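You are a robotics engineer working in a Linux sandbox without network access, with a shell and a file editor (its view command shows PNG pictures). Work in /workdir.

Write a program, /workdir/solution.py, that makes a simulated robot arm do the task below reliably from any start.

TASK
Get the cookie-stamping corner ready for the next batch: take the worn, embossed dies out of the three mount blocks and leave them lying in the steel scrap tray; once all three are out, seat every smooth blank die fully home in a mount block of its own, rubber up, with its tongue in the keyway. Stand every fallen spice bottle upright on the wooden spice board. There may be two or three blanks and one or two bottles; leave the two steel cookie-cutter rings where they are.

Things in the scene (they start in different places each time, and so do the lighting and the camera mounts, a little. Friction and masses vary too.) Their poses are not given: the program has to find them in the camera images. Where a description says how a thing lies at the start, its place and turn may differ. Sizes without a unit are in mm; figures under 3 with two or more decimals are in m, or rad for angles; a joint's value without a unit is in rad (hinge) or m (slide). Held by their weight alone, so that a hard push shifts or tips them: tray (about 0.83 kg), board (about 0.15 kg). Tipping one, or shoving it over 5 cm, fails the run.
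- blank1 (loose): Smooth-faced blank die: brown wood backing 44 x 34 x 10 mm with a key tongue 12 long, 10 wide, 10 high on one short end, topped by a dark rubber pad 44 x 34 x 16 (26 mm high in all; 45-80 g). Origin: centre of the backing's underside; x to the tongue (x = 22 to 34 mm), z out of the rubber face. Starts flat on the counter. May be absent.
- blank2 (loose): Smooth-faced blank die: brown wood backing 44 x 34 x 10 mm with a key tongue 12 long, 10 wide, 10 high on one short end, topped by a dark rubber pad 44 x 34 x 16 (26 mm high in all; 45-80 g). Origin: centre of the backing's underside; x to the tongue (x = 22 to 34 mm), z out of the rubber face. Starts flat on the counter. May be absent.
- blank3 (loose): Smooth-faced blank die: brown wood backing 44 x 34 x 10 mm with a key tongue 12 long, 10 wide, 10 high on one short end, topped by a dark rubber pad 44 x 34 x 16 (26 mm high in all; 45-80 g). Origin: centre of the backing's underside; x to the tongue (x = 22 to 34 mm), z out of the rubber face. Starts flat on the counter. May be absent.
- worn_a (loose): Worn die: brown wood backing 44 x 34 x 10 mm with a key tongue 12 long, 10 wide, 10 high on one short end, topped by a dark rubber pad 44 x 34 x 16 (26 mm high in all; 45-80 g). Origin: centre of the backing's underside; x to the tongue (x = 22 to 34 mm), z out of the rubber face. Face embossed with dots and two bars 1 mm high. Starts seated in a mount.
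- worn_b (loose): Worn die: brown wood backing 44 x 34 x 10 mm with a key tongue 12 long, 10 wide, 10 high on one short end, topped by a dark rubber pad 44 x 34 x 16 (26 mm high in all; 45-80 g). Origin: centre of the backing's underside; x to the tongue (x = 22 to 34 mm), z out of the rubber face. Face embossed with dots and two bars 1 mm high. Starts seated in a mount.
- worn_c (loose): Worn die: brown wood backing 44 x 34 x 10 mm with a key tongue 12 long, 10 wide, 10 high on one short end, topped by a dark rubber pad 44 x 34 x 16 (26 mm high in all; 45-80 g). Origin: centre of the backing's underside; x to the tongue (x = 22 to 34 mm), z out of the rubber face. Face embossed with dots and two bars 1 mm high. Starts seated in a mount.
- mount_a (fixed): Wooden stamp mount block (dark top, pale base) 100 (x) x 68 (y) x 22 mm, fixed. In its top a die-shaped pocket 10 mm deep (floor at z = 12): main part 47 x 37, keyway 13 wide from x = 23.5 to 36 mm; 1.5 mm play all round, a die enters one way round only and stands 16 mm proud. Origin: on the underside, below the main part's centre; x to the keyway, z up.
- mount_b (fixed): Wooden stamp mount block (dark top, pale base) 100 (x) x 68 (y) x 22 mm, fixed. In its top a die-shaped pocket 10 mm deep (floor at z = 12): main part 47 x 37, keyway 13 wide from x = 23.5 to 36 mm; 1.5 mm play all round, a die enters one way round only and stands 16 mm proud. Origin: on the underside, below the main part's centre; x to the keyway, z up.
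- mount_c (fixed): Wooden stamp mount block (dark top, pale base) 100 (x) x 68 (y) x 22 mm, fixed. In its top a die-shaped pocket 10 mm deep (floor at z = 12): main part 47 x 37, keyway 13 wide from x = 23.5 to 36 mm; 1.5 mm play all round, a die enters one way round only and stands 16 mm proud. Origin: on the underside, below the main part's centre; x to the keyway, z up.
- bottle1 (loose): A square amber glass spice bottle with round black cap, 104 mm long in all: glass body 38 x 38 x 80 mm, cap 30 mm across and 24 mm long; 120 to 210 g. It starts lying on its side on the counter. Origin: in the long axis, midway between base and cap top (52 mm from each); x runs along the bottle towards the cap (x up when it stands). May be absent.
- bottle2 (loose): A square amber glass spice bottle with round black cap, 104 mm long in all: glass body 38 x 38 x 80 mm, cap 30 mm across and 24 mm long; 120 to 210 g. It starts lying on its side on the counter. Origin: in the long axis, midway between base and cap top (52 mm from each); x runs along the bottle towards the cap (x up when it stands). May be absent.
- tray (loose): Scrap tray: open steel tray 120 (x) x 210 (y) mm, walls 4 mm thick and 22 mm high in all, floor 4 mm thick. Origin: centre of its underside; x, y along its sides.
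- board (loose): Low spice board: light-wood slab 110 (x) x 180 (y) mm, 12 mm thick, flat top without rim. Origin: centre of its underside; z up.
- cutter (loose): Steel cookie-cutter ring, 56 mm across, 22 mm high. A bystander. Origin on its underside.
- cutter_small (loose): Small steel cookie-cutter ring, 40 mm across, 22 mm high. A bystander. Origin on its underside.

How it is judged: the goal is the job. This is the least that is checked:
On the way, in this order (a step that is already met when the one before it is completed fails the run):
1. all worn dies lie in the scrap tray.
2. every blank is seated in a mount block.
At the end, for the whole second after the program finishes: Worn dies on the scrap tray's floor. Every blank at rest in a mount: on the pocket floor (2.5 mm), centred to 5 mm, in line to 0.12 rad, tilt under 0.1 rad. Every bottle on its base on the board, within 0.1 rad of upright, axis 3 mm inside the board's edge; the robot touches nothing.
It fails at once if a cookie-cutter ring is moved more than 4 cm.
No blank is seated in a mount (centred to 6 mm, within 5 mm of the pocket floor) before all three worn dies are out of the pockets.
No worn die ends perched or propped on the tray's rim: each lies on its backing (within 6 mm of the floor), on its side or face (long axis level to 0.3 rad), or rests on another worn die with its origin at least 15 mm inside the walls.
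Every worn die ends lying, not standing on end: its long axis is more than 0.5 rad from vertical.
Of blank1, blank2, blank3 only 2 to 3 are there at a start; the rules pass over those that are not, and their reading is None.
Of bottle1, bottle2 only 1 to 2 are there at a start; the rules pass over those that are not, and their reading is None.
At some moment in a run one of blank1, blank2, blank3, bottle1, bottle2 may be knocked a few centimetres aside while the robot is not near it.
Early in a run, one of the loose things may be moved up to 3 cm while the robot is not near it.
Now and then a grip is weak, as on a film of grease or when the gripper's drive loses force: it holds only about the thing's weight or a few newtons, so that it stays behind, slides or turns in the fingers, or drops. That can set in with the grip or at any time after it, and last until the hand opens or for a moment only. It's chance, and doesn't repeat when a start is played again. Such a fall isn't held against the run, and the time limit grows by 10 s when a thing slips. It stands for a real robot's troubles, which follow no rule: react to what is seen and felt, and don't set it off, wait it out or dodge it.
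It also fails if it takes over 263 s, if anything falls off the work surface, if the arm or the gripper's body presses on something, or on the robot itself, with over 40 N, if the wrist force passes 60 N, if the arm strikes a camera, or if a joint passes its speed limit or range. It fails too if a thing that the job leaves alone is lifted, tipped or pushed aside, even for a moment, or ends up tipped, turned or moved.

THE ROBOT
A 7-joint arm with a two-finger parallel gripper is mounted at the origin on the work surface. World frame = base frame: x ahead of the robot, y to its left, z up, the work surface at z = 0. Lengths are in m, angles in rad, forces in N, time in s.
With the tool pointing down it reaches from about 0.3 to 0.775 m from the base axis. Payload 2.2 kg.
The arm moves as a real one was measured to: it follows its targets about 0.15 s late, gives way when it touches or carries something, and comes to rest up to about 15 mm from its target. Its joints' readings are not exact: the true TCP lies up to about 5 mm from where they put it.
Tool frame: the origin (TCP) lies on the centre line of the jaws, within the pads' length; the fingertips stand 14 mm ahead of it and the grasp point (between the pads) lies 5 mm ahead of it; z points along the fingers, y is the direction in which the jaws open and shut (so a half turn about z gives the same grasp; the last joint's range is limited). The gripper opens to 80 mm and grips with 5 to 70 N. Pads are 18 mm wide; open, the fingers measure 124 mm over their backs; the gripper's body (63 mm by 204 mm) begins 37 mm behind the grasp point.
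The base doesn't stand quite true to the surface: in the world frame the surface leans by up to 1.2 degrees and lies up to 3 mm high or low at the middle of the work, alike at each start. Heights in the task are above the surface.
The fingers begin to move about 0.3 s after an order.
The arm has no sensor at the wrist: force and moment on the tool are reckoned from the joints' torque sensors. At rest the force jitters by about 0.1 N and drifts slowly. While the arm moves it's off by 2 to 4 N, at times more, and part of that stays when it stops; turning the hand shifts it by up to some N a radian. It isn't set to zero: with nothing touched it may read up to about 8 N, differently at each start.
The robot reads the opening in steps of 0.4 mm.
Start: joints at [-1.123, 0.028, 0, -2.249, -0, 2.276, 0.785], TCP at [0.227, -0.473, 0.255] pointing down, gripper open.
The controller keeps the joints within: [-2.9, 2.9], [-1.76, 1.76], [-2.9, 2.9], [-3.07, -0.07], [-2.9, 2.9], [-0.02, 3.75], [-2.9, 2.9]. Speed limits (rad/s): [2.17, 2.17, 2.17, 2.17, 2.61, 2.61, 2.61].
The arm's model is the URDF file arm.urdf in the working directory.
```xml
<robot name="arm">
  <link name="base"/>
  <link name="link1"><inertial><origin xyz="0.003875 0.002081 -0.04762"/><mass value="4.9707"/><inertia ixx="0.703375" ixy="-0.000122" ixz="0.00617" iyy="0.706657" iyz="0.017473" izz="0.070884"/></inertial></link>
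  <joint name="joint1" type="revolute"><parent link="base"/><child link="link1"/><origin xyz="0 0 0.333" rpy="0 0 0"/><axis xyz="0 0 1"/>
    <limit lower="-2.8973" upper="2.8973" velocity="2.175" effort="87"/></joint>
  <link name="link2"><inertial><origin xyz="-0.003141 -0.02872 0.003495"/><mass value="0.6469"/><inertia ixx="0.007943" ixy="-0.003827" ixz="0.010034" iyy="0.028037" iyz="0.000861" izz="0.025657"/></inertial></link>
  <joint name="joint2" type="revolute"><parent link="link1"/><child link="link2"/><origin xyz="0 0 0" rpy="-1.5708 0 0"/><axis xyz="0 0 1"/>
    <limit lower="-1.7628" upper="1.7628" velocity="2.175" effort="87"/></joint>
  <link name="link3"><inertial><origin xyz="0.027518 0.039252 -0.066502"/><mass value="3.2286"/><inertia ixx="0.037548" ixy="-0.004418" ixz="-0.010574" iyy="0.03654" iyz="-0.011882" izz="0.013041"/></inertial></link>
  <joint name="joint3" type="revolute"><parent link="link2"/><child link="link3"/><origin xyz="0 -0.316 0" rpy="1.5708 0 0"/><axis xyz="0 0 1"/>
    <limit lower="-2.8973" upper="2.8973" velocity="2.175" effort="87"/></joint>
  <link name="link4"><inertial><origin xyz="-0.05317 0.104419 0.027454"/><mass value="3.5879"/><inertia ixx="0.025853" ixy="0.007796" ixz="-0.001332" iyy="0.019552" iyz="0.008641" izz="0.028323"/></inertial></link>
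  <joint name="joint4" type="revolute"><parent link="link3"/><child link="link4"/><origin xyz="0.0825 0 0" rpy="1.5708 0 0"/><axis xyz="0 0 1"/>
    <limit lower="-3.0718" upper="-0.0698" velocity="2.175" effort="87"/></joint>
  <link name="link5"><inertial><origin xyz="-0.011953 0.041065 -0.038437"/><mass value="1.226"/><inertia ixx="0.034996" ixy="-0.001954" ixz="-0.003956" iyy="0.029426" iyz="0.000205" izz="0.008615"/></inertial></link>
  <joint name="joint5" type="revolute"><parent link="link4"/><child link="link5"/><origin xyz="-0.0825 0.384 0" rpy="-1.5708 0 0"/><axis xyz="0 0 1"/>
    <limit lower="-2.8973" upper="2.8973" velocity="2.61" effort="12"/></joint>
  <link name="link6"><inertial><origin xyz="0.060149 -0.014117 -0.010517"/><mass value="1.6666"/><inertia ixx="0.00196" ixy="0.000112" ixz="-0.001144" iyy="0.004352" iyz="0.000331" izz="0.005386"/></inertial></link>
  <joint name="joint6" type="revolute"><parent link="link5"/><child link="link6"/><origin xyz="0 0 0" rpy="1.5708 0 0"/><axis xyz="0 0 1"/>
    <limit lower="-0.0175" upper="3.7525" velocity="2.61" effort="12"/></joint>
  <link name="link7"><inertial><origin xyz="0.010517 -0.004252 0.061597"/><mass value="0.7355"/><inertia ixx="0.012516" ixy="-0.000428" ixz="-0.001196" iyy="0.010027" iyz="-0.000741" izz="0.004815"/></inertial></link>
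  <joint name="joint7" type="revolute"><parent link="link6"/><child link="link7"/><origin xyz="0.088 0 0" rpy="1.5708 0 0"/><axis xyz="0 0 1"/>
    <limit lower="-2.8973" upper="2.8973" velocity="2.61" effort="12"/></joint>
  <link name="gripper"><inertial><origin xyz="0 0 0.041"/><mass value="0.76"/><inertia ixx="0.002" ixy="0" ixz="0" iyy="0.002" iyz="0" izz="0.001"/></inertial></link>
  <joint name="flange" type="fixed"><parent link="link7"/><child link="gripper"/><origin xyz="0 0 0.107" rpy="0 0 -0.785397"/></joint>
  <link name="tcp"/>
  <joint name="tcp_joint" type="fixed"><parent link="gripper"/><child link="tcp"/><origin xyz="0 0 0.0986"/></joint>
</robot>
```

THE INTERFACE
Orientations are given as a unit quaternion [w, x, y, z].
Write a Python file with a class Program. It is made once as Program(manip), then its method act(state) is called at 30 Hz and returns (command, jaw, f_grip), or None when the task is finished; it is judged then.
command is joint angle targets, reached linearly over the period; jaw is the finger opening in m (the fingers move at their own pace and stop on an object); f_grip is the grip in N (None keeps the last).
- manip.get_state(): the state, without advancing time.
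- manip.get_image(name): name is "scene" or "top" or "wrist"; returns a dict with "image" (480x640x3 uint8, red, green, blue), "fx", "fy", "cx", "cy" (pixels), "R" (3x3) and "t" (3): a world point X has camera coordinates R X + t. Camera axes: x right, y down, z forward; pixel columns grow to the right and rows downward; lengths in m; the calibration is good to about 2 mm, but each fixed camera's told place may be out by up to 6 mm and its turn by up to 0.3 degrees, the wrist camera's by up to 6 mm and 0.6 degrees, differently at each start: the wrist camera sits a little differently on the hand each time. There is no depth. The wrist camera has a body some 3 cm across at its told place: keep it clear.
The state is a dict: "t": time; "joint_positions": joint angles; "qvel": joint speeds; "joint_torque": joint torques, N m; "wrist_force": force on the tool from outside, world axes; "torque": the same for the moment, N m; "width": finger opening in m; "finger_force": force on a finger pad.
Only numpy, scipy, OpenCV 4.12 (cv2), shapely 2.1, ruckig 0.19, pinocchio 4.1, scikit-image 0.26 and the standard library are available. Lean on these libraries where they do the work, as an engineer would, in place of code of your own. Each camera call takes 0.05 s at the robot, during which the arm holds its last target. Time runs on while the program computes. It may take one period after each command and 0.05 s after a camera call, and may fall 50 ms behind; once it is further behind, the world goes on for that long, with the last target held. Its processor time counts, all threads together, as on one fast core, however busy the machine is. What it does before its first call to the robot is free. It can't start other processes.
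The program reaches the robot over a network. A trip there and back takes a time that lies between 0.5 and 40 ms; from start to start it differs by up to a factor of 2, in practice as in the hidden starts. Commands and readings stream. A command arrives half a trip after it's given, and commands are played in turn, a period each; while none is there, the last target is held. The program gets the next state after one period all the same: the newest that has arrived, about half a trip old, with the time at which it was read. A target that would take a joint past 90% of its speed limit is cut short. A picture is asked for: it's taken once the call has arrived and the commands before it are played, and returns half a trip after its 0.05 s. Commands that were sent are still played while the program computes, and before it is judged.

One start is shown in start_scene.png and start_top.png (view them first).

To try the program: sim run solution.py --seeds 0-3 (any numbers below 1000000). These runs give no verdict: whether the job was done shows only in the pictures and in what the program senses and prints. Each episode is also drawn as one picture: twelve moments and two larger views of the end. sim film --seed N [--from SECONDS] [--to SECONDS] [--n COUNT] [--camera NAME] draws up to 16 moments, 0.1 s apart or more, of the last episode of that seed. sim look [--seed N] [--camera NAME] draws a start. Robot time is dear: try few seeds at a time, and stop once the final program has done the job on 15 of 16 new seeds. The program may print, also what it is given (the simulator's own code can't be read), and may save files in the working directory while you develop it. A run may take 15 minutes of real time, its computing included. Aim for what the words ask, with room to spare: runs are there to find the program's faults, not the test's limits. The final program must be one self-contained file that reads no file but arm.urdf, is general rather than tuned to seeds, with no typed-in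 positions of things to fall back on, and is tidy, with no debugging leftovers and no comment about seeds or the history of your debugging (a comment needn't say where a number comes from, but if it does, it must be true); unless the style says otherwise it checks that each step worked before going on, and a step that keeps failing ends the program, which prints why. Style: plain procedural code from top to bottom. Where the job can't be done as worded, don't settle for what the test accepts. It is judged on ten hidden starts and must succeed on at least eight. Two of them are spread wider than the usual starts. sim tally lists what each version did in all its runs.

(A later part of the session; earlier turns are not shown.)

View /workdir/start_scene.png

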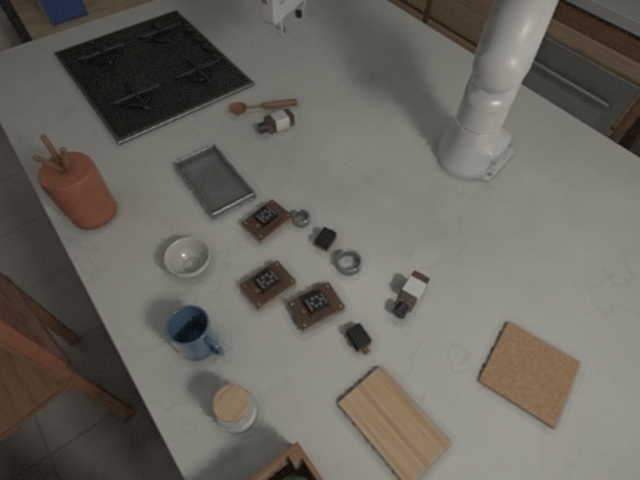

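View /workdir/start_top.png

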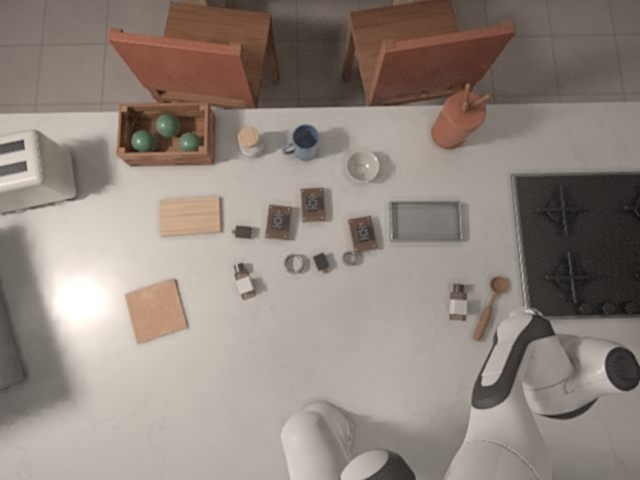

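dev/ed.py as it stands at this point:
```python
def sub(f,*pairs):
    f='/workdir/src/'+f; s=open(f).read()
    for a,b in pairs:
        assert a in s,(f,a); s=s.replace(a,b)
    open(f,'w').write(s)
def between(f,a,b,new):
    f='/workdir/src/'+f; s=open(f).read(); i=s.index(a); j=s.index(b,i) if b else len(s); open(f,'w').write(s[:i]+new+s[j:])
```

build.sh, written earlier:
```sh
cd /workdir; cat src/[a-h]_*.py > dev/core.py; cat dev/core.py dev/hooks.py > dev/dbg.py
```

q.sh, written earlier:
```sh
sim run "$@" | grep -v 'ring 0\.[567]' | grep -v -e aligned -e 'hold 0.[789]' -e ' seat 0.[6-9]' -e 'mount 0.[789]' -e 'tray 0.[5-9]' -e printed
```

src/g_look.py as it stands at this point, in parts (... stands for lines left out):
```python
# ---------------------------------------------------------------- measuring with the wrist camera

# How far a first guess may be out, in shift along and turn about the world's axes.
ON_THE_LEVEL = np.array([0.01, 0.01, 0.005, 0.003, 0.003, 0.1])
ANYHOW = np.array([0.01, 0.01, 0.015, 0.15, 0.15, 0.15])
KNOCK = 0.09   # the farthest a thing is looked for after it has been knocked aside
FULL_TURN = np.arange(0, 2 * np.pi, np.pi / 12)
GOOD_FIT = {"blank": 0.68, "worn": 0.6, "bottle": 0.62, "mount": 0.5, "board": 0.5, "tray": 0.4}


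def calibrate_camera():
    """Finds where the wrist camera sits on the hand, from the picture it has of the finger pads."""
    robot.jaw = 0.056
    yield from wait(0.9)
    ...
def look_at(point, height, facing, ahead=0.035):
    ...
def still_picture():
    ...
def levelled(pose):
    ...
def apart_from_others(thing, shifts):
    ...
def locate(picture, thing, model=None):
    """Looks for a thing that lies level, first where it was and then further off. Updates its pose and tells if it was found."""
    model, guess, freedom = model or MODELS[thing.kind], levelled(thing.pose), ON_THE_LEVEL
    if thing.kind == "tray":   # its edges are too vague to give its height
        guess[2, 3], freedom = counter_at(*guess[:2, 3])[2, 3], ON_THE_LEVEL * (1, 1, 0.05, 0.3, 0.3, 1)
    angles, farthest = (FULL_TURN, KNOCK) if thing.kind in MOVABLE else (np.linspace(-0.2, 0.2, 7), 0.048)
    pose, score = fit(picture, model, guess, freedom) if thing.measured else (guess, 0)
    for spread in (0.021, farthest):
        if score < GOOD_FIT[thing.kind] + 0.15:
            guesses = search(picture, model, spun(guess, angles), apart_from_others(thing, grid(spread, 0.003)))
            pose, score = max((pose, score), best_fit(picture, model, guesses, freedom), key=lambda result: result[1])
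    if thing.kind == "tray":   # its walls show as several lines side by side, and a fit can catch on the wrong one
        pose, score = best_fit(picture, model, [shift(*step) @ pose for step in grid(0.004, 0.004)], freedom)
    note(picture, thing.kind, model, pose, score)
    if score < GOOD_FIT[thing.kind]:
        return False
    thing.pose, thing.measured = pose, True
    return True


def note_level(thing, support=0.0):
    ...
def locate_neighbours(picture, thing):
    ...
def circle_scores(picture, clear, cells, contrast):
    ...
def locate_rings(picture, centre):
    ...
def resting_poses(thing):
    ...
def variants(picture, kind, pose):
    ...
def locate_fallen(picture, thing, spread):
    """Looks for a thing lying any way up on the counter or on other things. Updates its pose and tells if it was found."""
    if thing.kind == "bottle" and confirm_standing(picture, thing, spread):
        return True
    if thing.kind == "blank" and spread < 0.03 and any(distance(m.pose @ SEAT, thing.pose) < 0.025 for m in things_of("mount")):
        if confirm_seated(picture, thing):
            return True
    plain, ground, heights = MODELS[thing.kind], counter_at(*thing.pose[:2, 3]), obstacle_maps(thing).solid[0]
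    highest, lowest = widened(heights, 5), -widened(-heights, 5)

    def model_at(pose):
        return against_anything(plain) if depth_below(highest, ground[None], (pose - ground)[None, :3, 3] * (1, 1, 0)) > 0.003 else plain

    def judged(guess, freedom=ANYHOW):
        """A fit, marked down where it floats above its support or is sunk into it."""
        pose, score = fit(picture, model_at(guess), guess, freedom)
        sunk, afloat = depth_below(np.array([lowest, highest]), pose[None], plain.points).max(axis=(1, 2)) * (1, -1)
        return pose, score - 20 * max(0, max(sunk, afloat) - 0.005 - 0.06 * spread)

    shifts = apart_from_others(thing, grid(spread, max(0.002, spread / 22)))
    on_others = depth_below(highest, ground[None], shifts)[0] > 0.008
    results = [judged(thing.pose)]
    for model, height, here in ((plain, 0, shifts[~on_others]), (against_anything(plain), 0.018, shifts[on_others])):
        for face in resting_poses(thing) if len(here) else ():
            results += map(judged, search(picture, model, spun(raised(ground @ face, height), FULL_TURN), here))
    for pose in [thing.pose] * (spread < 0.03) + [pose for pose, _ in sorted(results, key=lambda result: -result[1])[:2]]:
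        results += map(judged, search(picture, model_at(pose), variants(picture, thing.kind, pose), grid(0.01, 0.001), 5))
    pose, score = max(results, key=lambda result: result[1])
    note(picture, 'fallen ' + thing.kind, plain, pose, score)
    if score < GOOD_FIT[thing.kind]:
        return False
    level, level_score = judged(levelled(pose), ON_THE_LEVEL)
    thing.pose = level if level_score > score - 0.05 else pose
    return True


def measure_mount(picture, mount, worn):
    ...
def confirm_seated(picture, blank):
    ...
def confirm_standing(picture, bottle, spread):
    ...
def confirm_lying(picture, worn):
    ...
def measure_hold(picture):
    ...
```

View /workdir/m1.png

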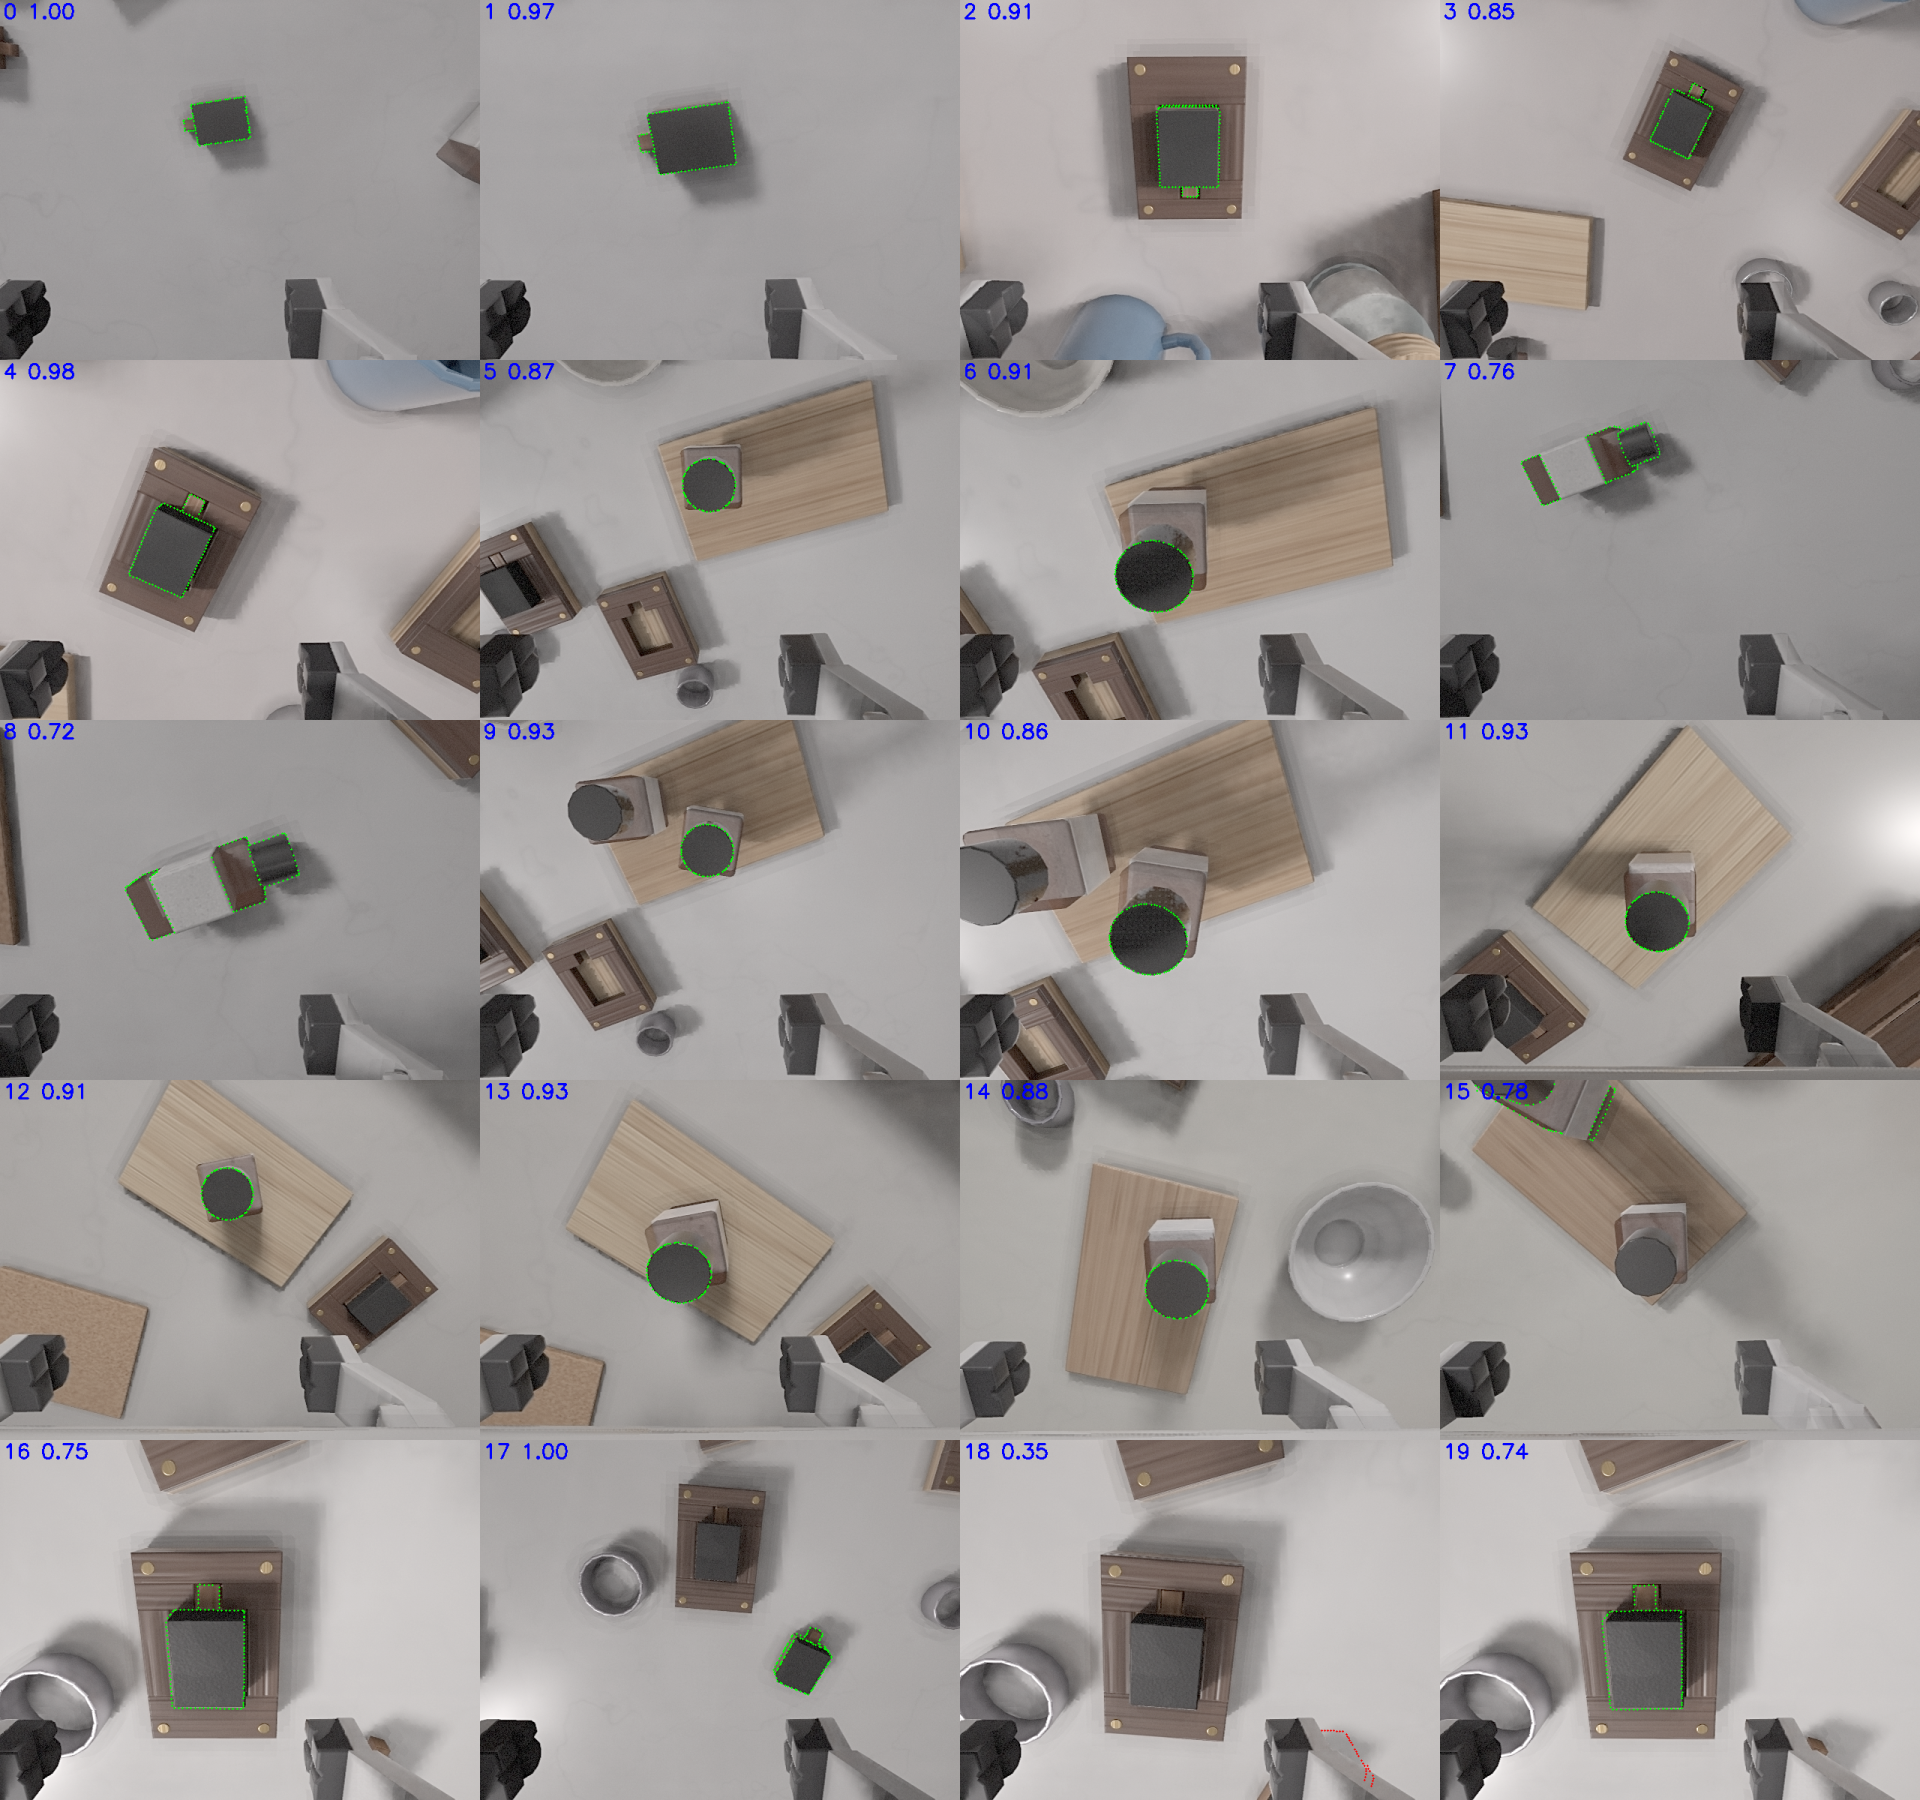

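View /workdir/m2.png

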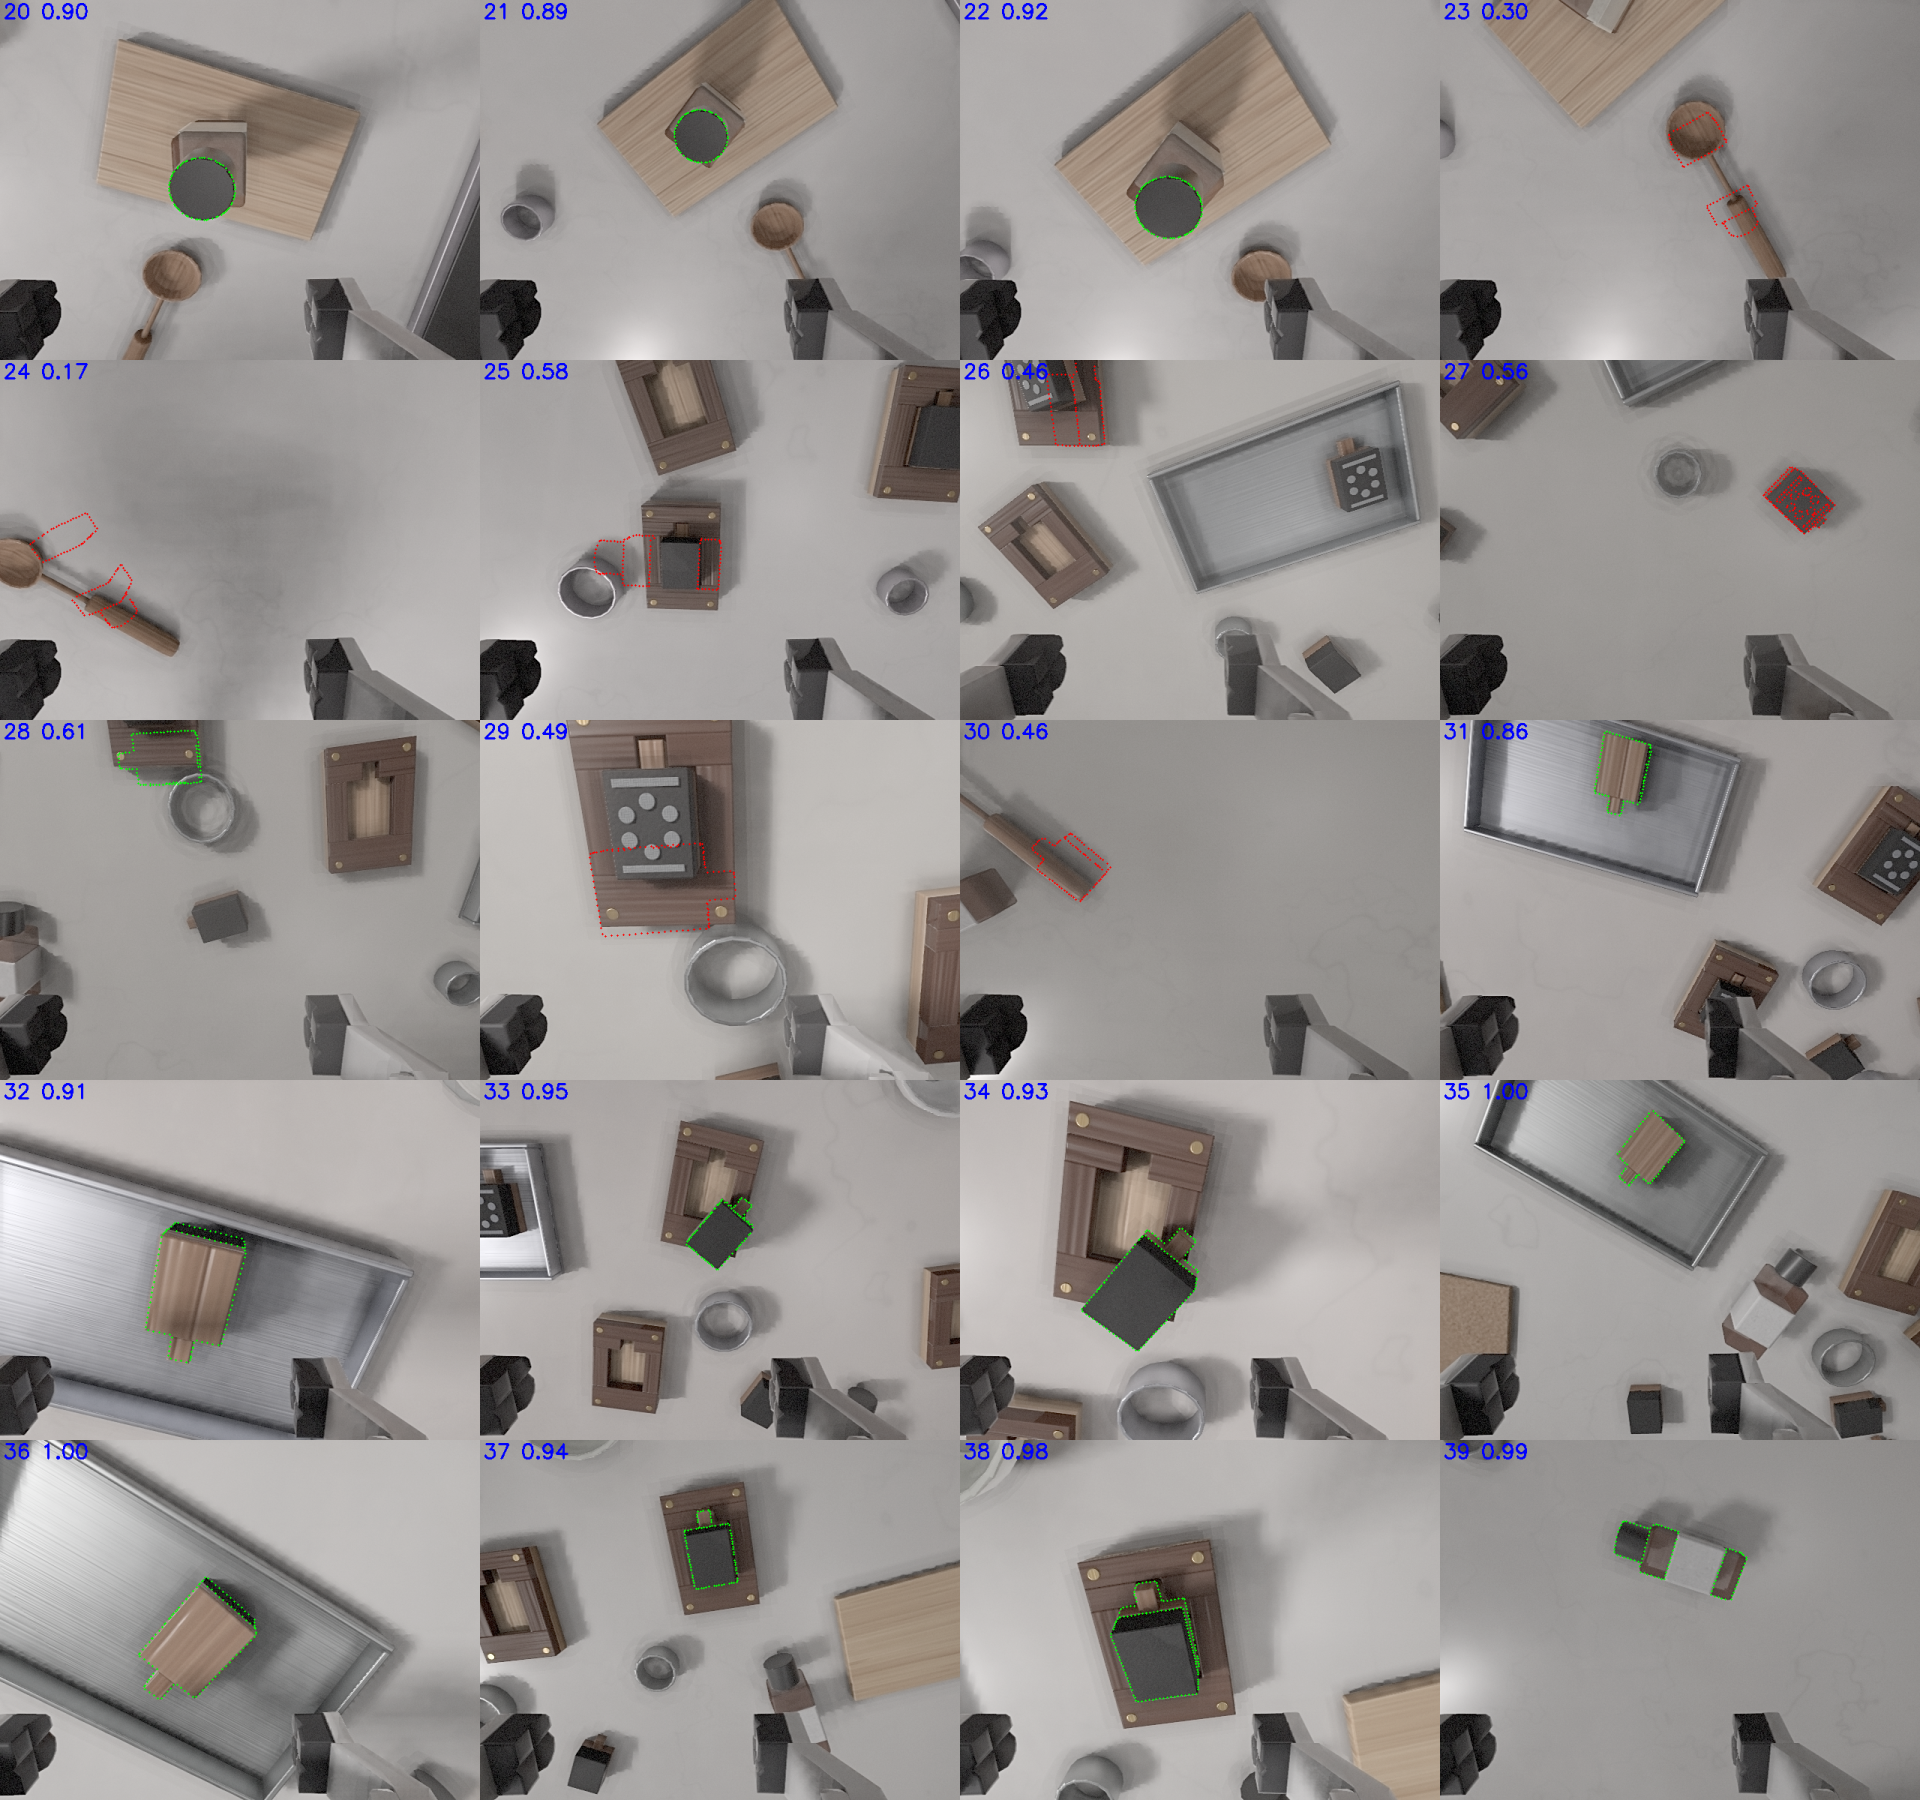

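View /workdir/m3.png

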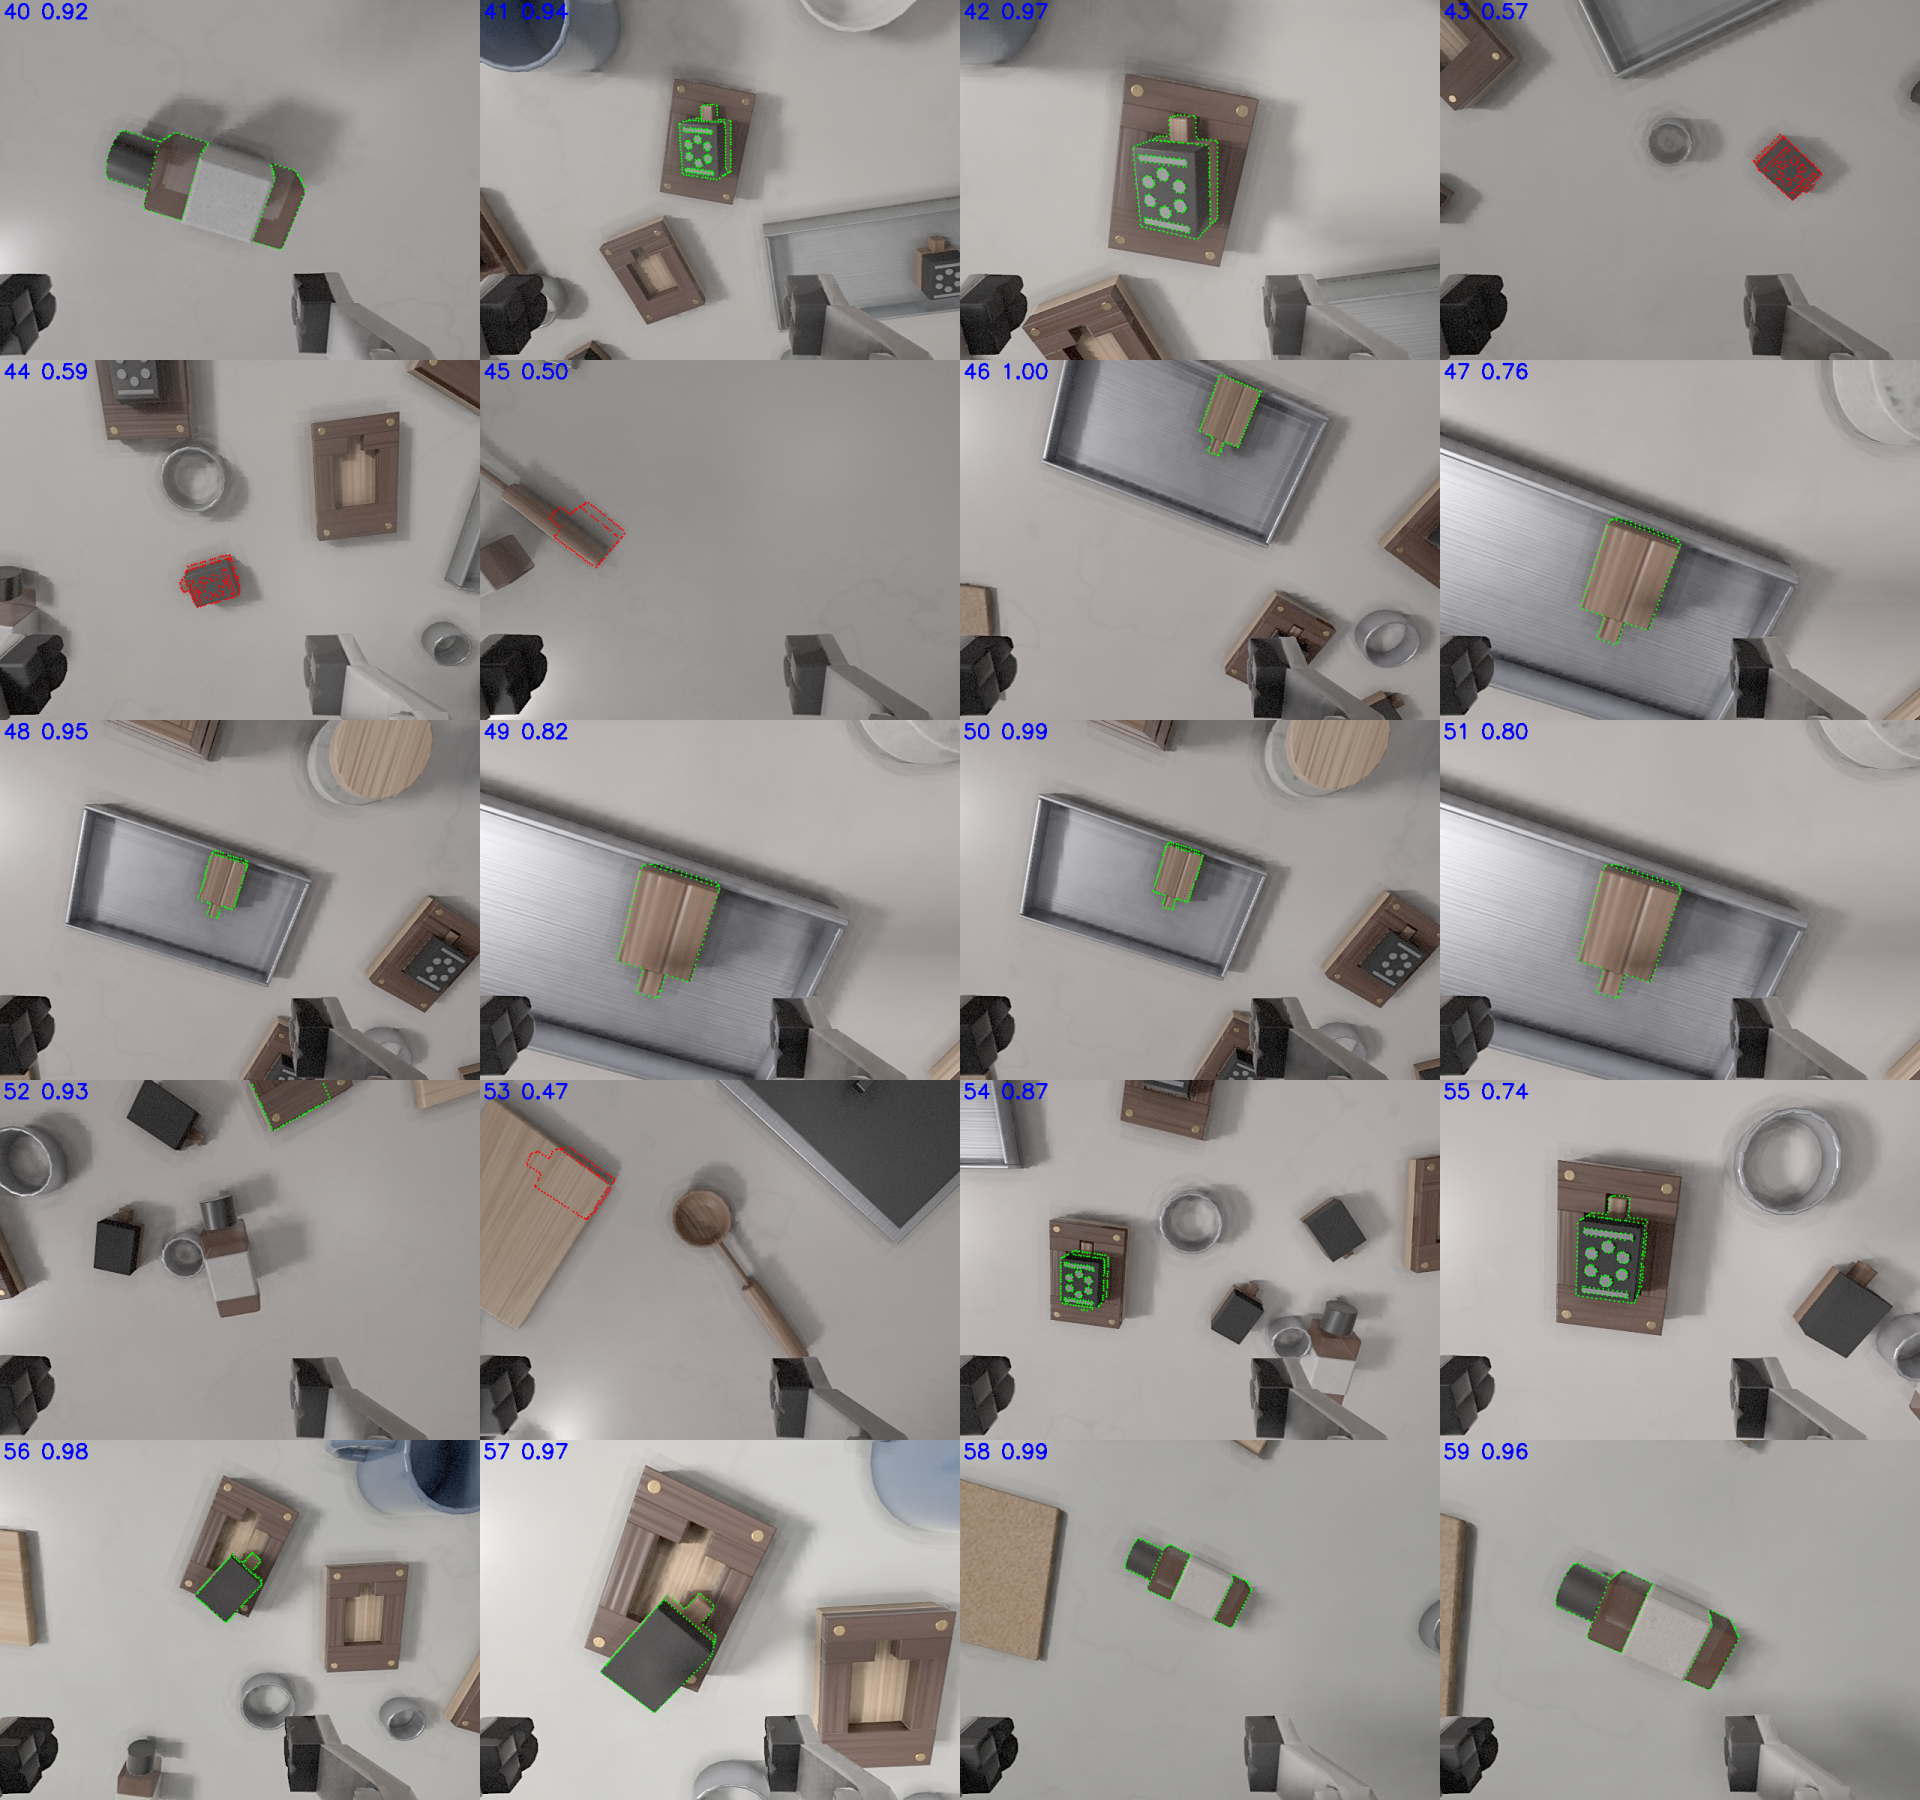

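```bash
cd /workdir/dev; export OMP_NUM_THREADS=1; python - <<'EOF'
from ed import *
sub('g_look.py',
('''        """A fit, marked down where it floats above its support or is sunk into it."""
        pose, score = fit(picture, model_at(guess), guess, freedom)
''','''        """A fit, marked down where it leaves the picture, floats above its support or is sunk into it."""
        pose, score = fit(picture, model_at(guess), guess, freedom)
        pixels = project(picture, apply(inverse(picture.pose) @ pose, plain.points))
        score *= min(1, 1.25 * np.mean(np.all((pixels > 0) & (pixels < (640, 480)), axis=1)))
'''),
('''    if score < GOOD_FIT[thing.kind]:
        return False
    level, level_score = judged(levelled(pose), ON_THE_LEVEL)
    thing.pose = level if level_score > score - 0.05 else pose
''','''    if score < GOOD_FIT[thing.kind]:
        return False
    level, level_score = judged(levelled(pose), ON_THE_LEVEL)
    thing.pose = level if level_score > score - 0.05 or angle_between(level, pose) < 0.12 else pose
'''),
('"worn": 0.6,','"worn": 0.66,'),
('''    def model_at(pose):
        return against_anything(plain) if depth_below(highest, ground[None], (pose - ground)[None, :3, 3] * (1, 1, 0)) > 0.003 else plain
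''','''    def model_at(pose):
        support = depth_below(highest, counter_at(*pose[:2, 3])[None], np.zeros((1, 3)))
        return against_anything(plain) if support > 0.003 else plain
'''))
EOF
cat > flip.py <<'EOF'

_deliver=deliver
_F=dict(n=0)
def deliver(thing,measured=False):
    if thing.kind=='blank' and _F['n']==0:
        _F['n']=1
        for k in ([1,3],[2]):
            yield from check_loose(thing)
            maps=obstacle_maps(thing); faces=resting_poses(thing)
            plan=plan_transfer(maps,thing,sum((counter_targets(maps,thing,faces[j]) for j in k),[]),(-45,45))
            print('FLIP',k,round(robot.state['t']),plan and plan.cost)
            if plan: yield from transfer(thing,plan)
        thing.pose=counter_at(*thing.pose[:2,3]); yield from find_fallen(thing,thing.pose)
    yield from _deliver(thing,measured)
EOF
cd ..; sh dev/build.sh; cat dev/dbg.py dev/flip.py > dev/fl.py; python dev/t11.py data/run_227024115.pkl data/run_226999090.pkl data/run_225696266.pkl; sh dev/q.sh dev/fl.py --seeds 11
```

```text
0 227024115 4 worn high old 0.93 new 1.00 fallen worn True [  680.8   268.9    25.2 -3140.3     0.5 -3071.9] 2.9s
1 227024115 5 worn close old 0.58 new 0.76 fallen worn True [  676.9   270.5    24.7 -3140.4    -1.1 -3071.3] 1.9s
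2 227024115 8 worn high old 0.94 new 0.95 fallen worn True [  680.3   260.3    19.5 -3140.5     0.4 -3086.3] 3.0s
3 227024115 9 worn close old 0.57 new 0.82 fallen worn True [  681.2   264.3    24.2 -3118.6  -149.4 -3085.6] 1.9s
4 227024115 11 worn high old 0.94 new 0.99 fallen worn True [  680.8   260.6    21.1 -3140.6     0.4 -3087.4] 2.9s
5 227024115 12 worn close old 0.52 new 0.80 fallen worn True [  681.4   264.3    24.4 -3123.6  -159.6 -3087.9] 1.8s
6 227024115 14 worn high old 0.48 new 0.83 fallen worn True [  540.2  -202.5    46.5 -3141.     -1.1 -1355.5] 3.0s
7 227024115 15 worn high old 0.46 new 0.47 fallen worn False [ 423.7 -505.5    1.3   -1.    -0.4    0. ] 3.1s
8 227024115 16 worn high old 0.64 new 0.87 fallen worn True [ 494.4  122.2    5.1    1.2    0.3 3056.5] 3.1s
9 227024115 17 worn close old 0.40 new 0.74 fallen worn True [496.1 125.   10.4  -1.6  -0.7 -77.7] 1.4s
10 226999090 9 worn high old 0.71 new 0.94 fallen worn True [ 700.1  -90.    18.4 -447.5  -31.1  -87.1] 3.1s
11 226999090 10 worn close old 0.43 new 0.97 fallen worn True [ 699.8  -87.2   19.5 -441.   -45.2  -83.1] 1.4s
12 226999090 12 worn high old 0.47 new 0.57 fallen worn False [ 422.9 -150.7    0.3   -0.9   -1.6    0. ] 3.1s
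13 226999090 13 worn high old 0.41 new 0.59 fallen worn False [532.6  94.8   0.2  -0.9  -1.6   0. ] 3.0s
14 226999090 14 worn high old 0.48 new 0.50 fallen worn False [ 152.2 -527.4    0.1   -0.9   -1.6    0. ] 2.5s
15 225696266 20 blank high old 0.98 new 1.00 fallen blank True [ 393.9  -72.5   -2.1    1.3    2.  1516.6] 2.2s
16 225696266 21 blank close old 0.93 new 0.97 fallen blank True [ 393.7  -69.1   -2.2    1.2    1.8 1521.6] 1.0s
seed 11: ran (200.64 s, 18.87 s of it while the program computed)
  peaks (forces smoothed over 0.04 s; joint_speed as a share of its limit): {'wrist_N': 9.45, 'joint_speed': 0.74}
        #2 bottle 0.47 [ 6.449e+02 -1.000e-01  1.950e+01]
    found ['mount', 'mount', 'mount', 'board', 'bottle', 'blank', 'blank', 'blank', 'tray']
    t 7.9 worn cost 1.1 open 0.048 tilt 0 tray
    set 1.8 [-0.1  2.6 -0.9]
        #6 placed 0.95 [ 526.7 -231.3    4.9]
    t 21.4 worn cost 1.1 open 0.048 tilt 0 tray
    set 1.3 [-1.8  2.5  3.6]
        #10 placed 0.91 [ 510.3 -338.3    5.9]
    t 36.5 worn cost 9.8 open 0.058 tilt 0 tray
    set 0.6 [-2.5  4.3  1.3]
        #14 placed 0.85 [ 515.9 -288.     5.2]
        #15 blank 0.77 [524.6  31.4   1.4]
        #15 neighbour blank 0.34 [447.9 -64.5   2.8]
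        #15 ring 0.97 [ 5.606e+02  1.184e+02 -3.000e-01]
        #15 small ring 0.98 [ 5.416e+02 -4.860e+01  4.000e-01]
    FLIP [1, 3] 51 9.84059498150441
        #16 hold 1.00 [-1.5  0.   2.6 -0.1  0.   5.6]
    set -1.6 [-6.1  7.1  3.2]
        #17 blank 0.75 [356.5  37.7  16.9]
        #17 neighbour blank 0.17 [447.4 -61.4  -1.8]
        #17 neighbour blank 0.06 [3.585e+02 9.860e+01 2.000e-01]
    FLIP [2] 68 12.098025785796267
        #18 hold 1.00 [-0.1 -0.2  1.  -0.1  0.1 -1.7]
    set -2.2 [-4.6  2.1  6.5]
        #19 fallen blank 0.93 [358.6  32.2  24.8]
        #19 neighbour blank 0.29 [450.  -66.7  -1.4]
        #19 neighbour blank 0.24 [433.  129.2   0.6]
        #20 fallen blank 1.00 [357.9  38.   24.8]
        #21 blank 0.99 [359.8  36.9  24.7]
        #21 neighbour blank 0.32 [449.1 -68.3  -7.8]
        #21 neighbour blank 0.06 [4.350e+02 1.351e+02 4.000e-01]
    t 96.7 blank cost 8.4 open 0.07 tilt 45 None
        #22 hold 1.00 [ 0.4 -0.1  1.7 -0.2 -0.   5.8]
    set -0.4 [0.9 5.  0.8]
        #23 blank 1.00 [360.   38.7  15.5]
        #23 neighbour blank 0.19 [ 4.383e+02 -5.730e+01  4.000e-01]
        #23 neighbour blank 0.05 [ 4.191e+02  1.344e+02 -1.000e-01]
    t 114.9 blank cost 10.3 open 0.07 tilt 45 None
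    set -1.5 [-1.4  3.3  5.2]
        #25 blank 0.85 [359.7  35.7  -0.9]
        #25 neighbour blank 0.39 [ 4.434e+02 -6.360e+01  4.000e-01]
        #25 neighbour blank 0.12 [ 3.745e+02  8.880e+01 -1.000e-01]
    t 135.3 blank cost 1.0 open 0.048 tilt 0 mount
    pressed 0.2 [-1.6  3.5  2.2]
        #27 seated 0.93 [645.9  71.   11.2]
    rival 0.78
        #28 blank 1.00 [441.8 -71.2   1.3]
    t 150.2 blank cost 0.3 open 0.048 tilt 0 mount
    pressed 1.1 [-5.2  5.5  3. ]
        #30 seated 0.97 [663.  -52.4  12. ]
    rival 0.79
        #31 blank 0.99 [449.7 192.5  -2.5]
        #32 blank 0.81 [449.8 191.2  -2.5]
        #32 neighbour bottle 0.12 [423.7 238.9  21. ]
    t 167.6 blank cost 0.2 open 0.048 tilt 0 mount
    pressed -0.5 [-3.   2.2 -0.2]
        #34 seated 0.90 [573.4 243.9   9.8]
    rival 0.81
        #35 board 0.98 [582.8 403.   -2.1]
        #36 bottle 0.95 [383.2 322.6  17.2]
    t 183.9 bottle cost 5.2 open 0.052 tilt 30 board
    set -0.7 [-1.9  2.5 -0.2]
        #38 standing 0.90 [584.7 408.1  62.7]
    done after 199 s
    saved data/run_227538528.pkl cam [ 0.0056 -0.0012 -0.0017]
seed 11 drawn, picture: /workdir/pics/film_15_11.png
1 run
```

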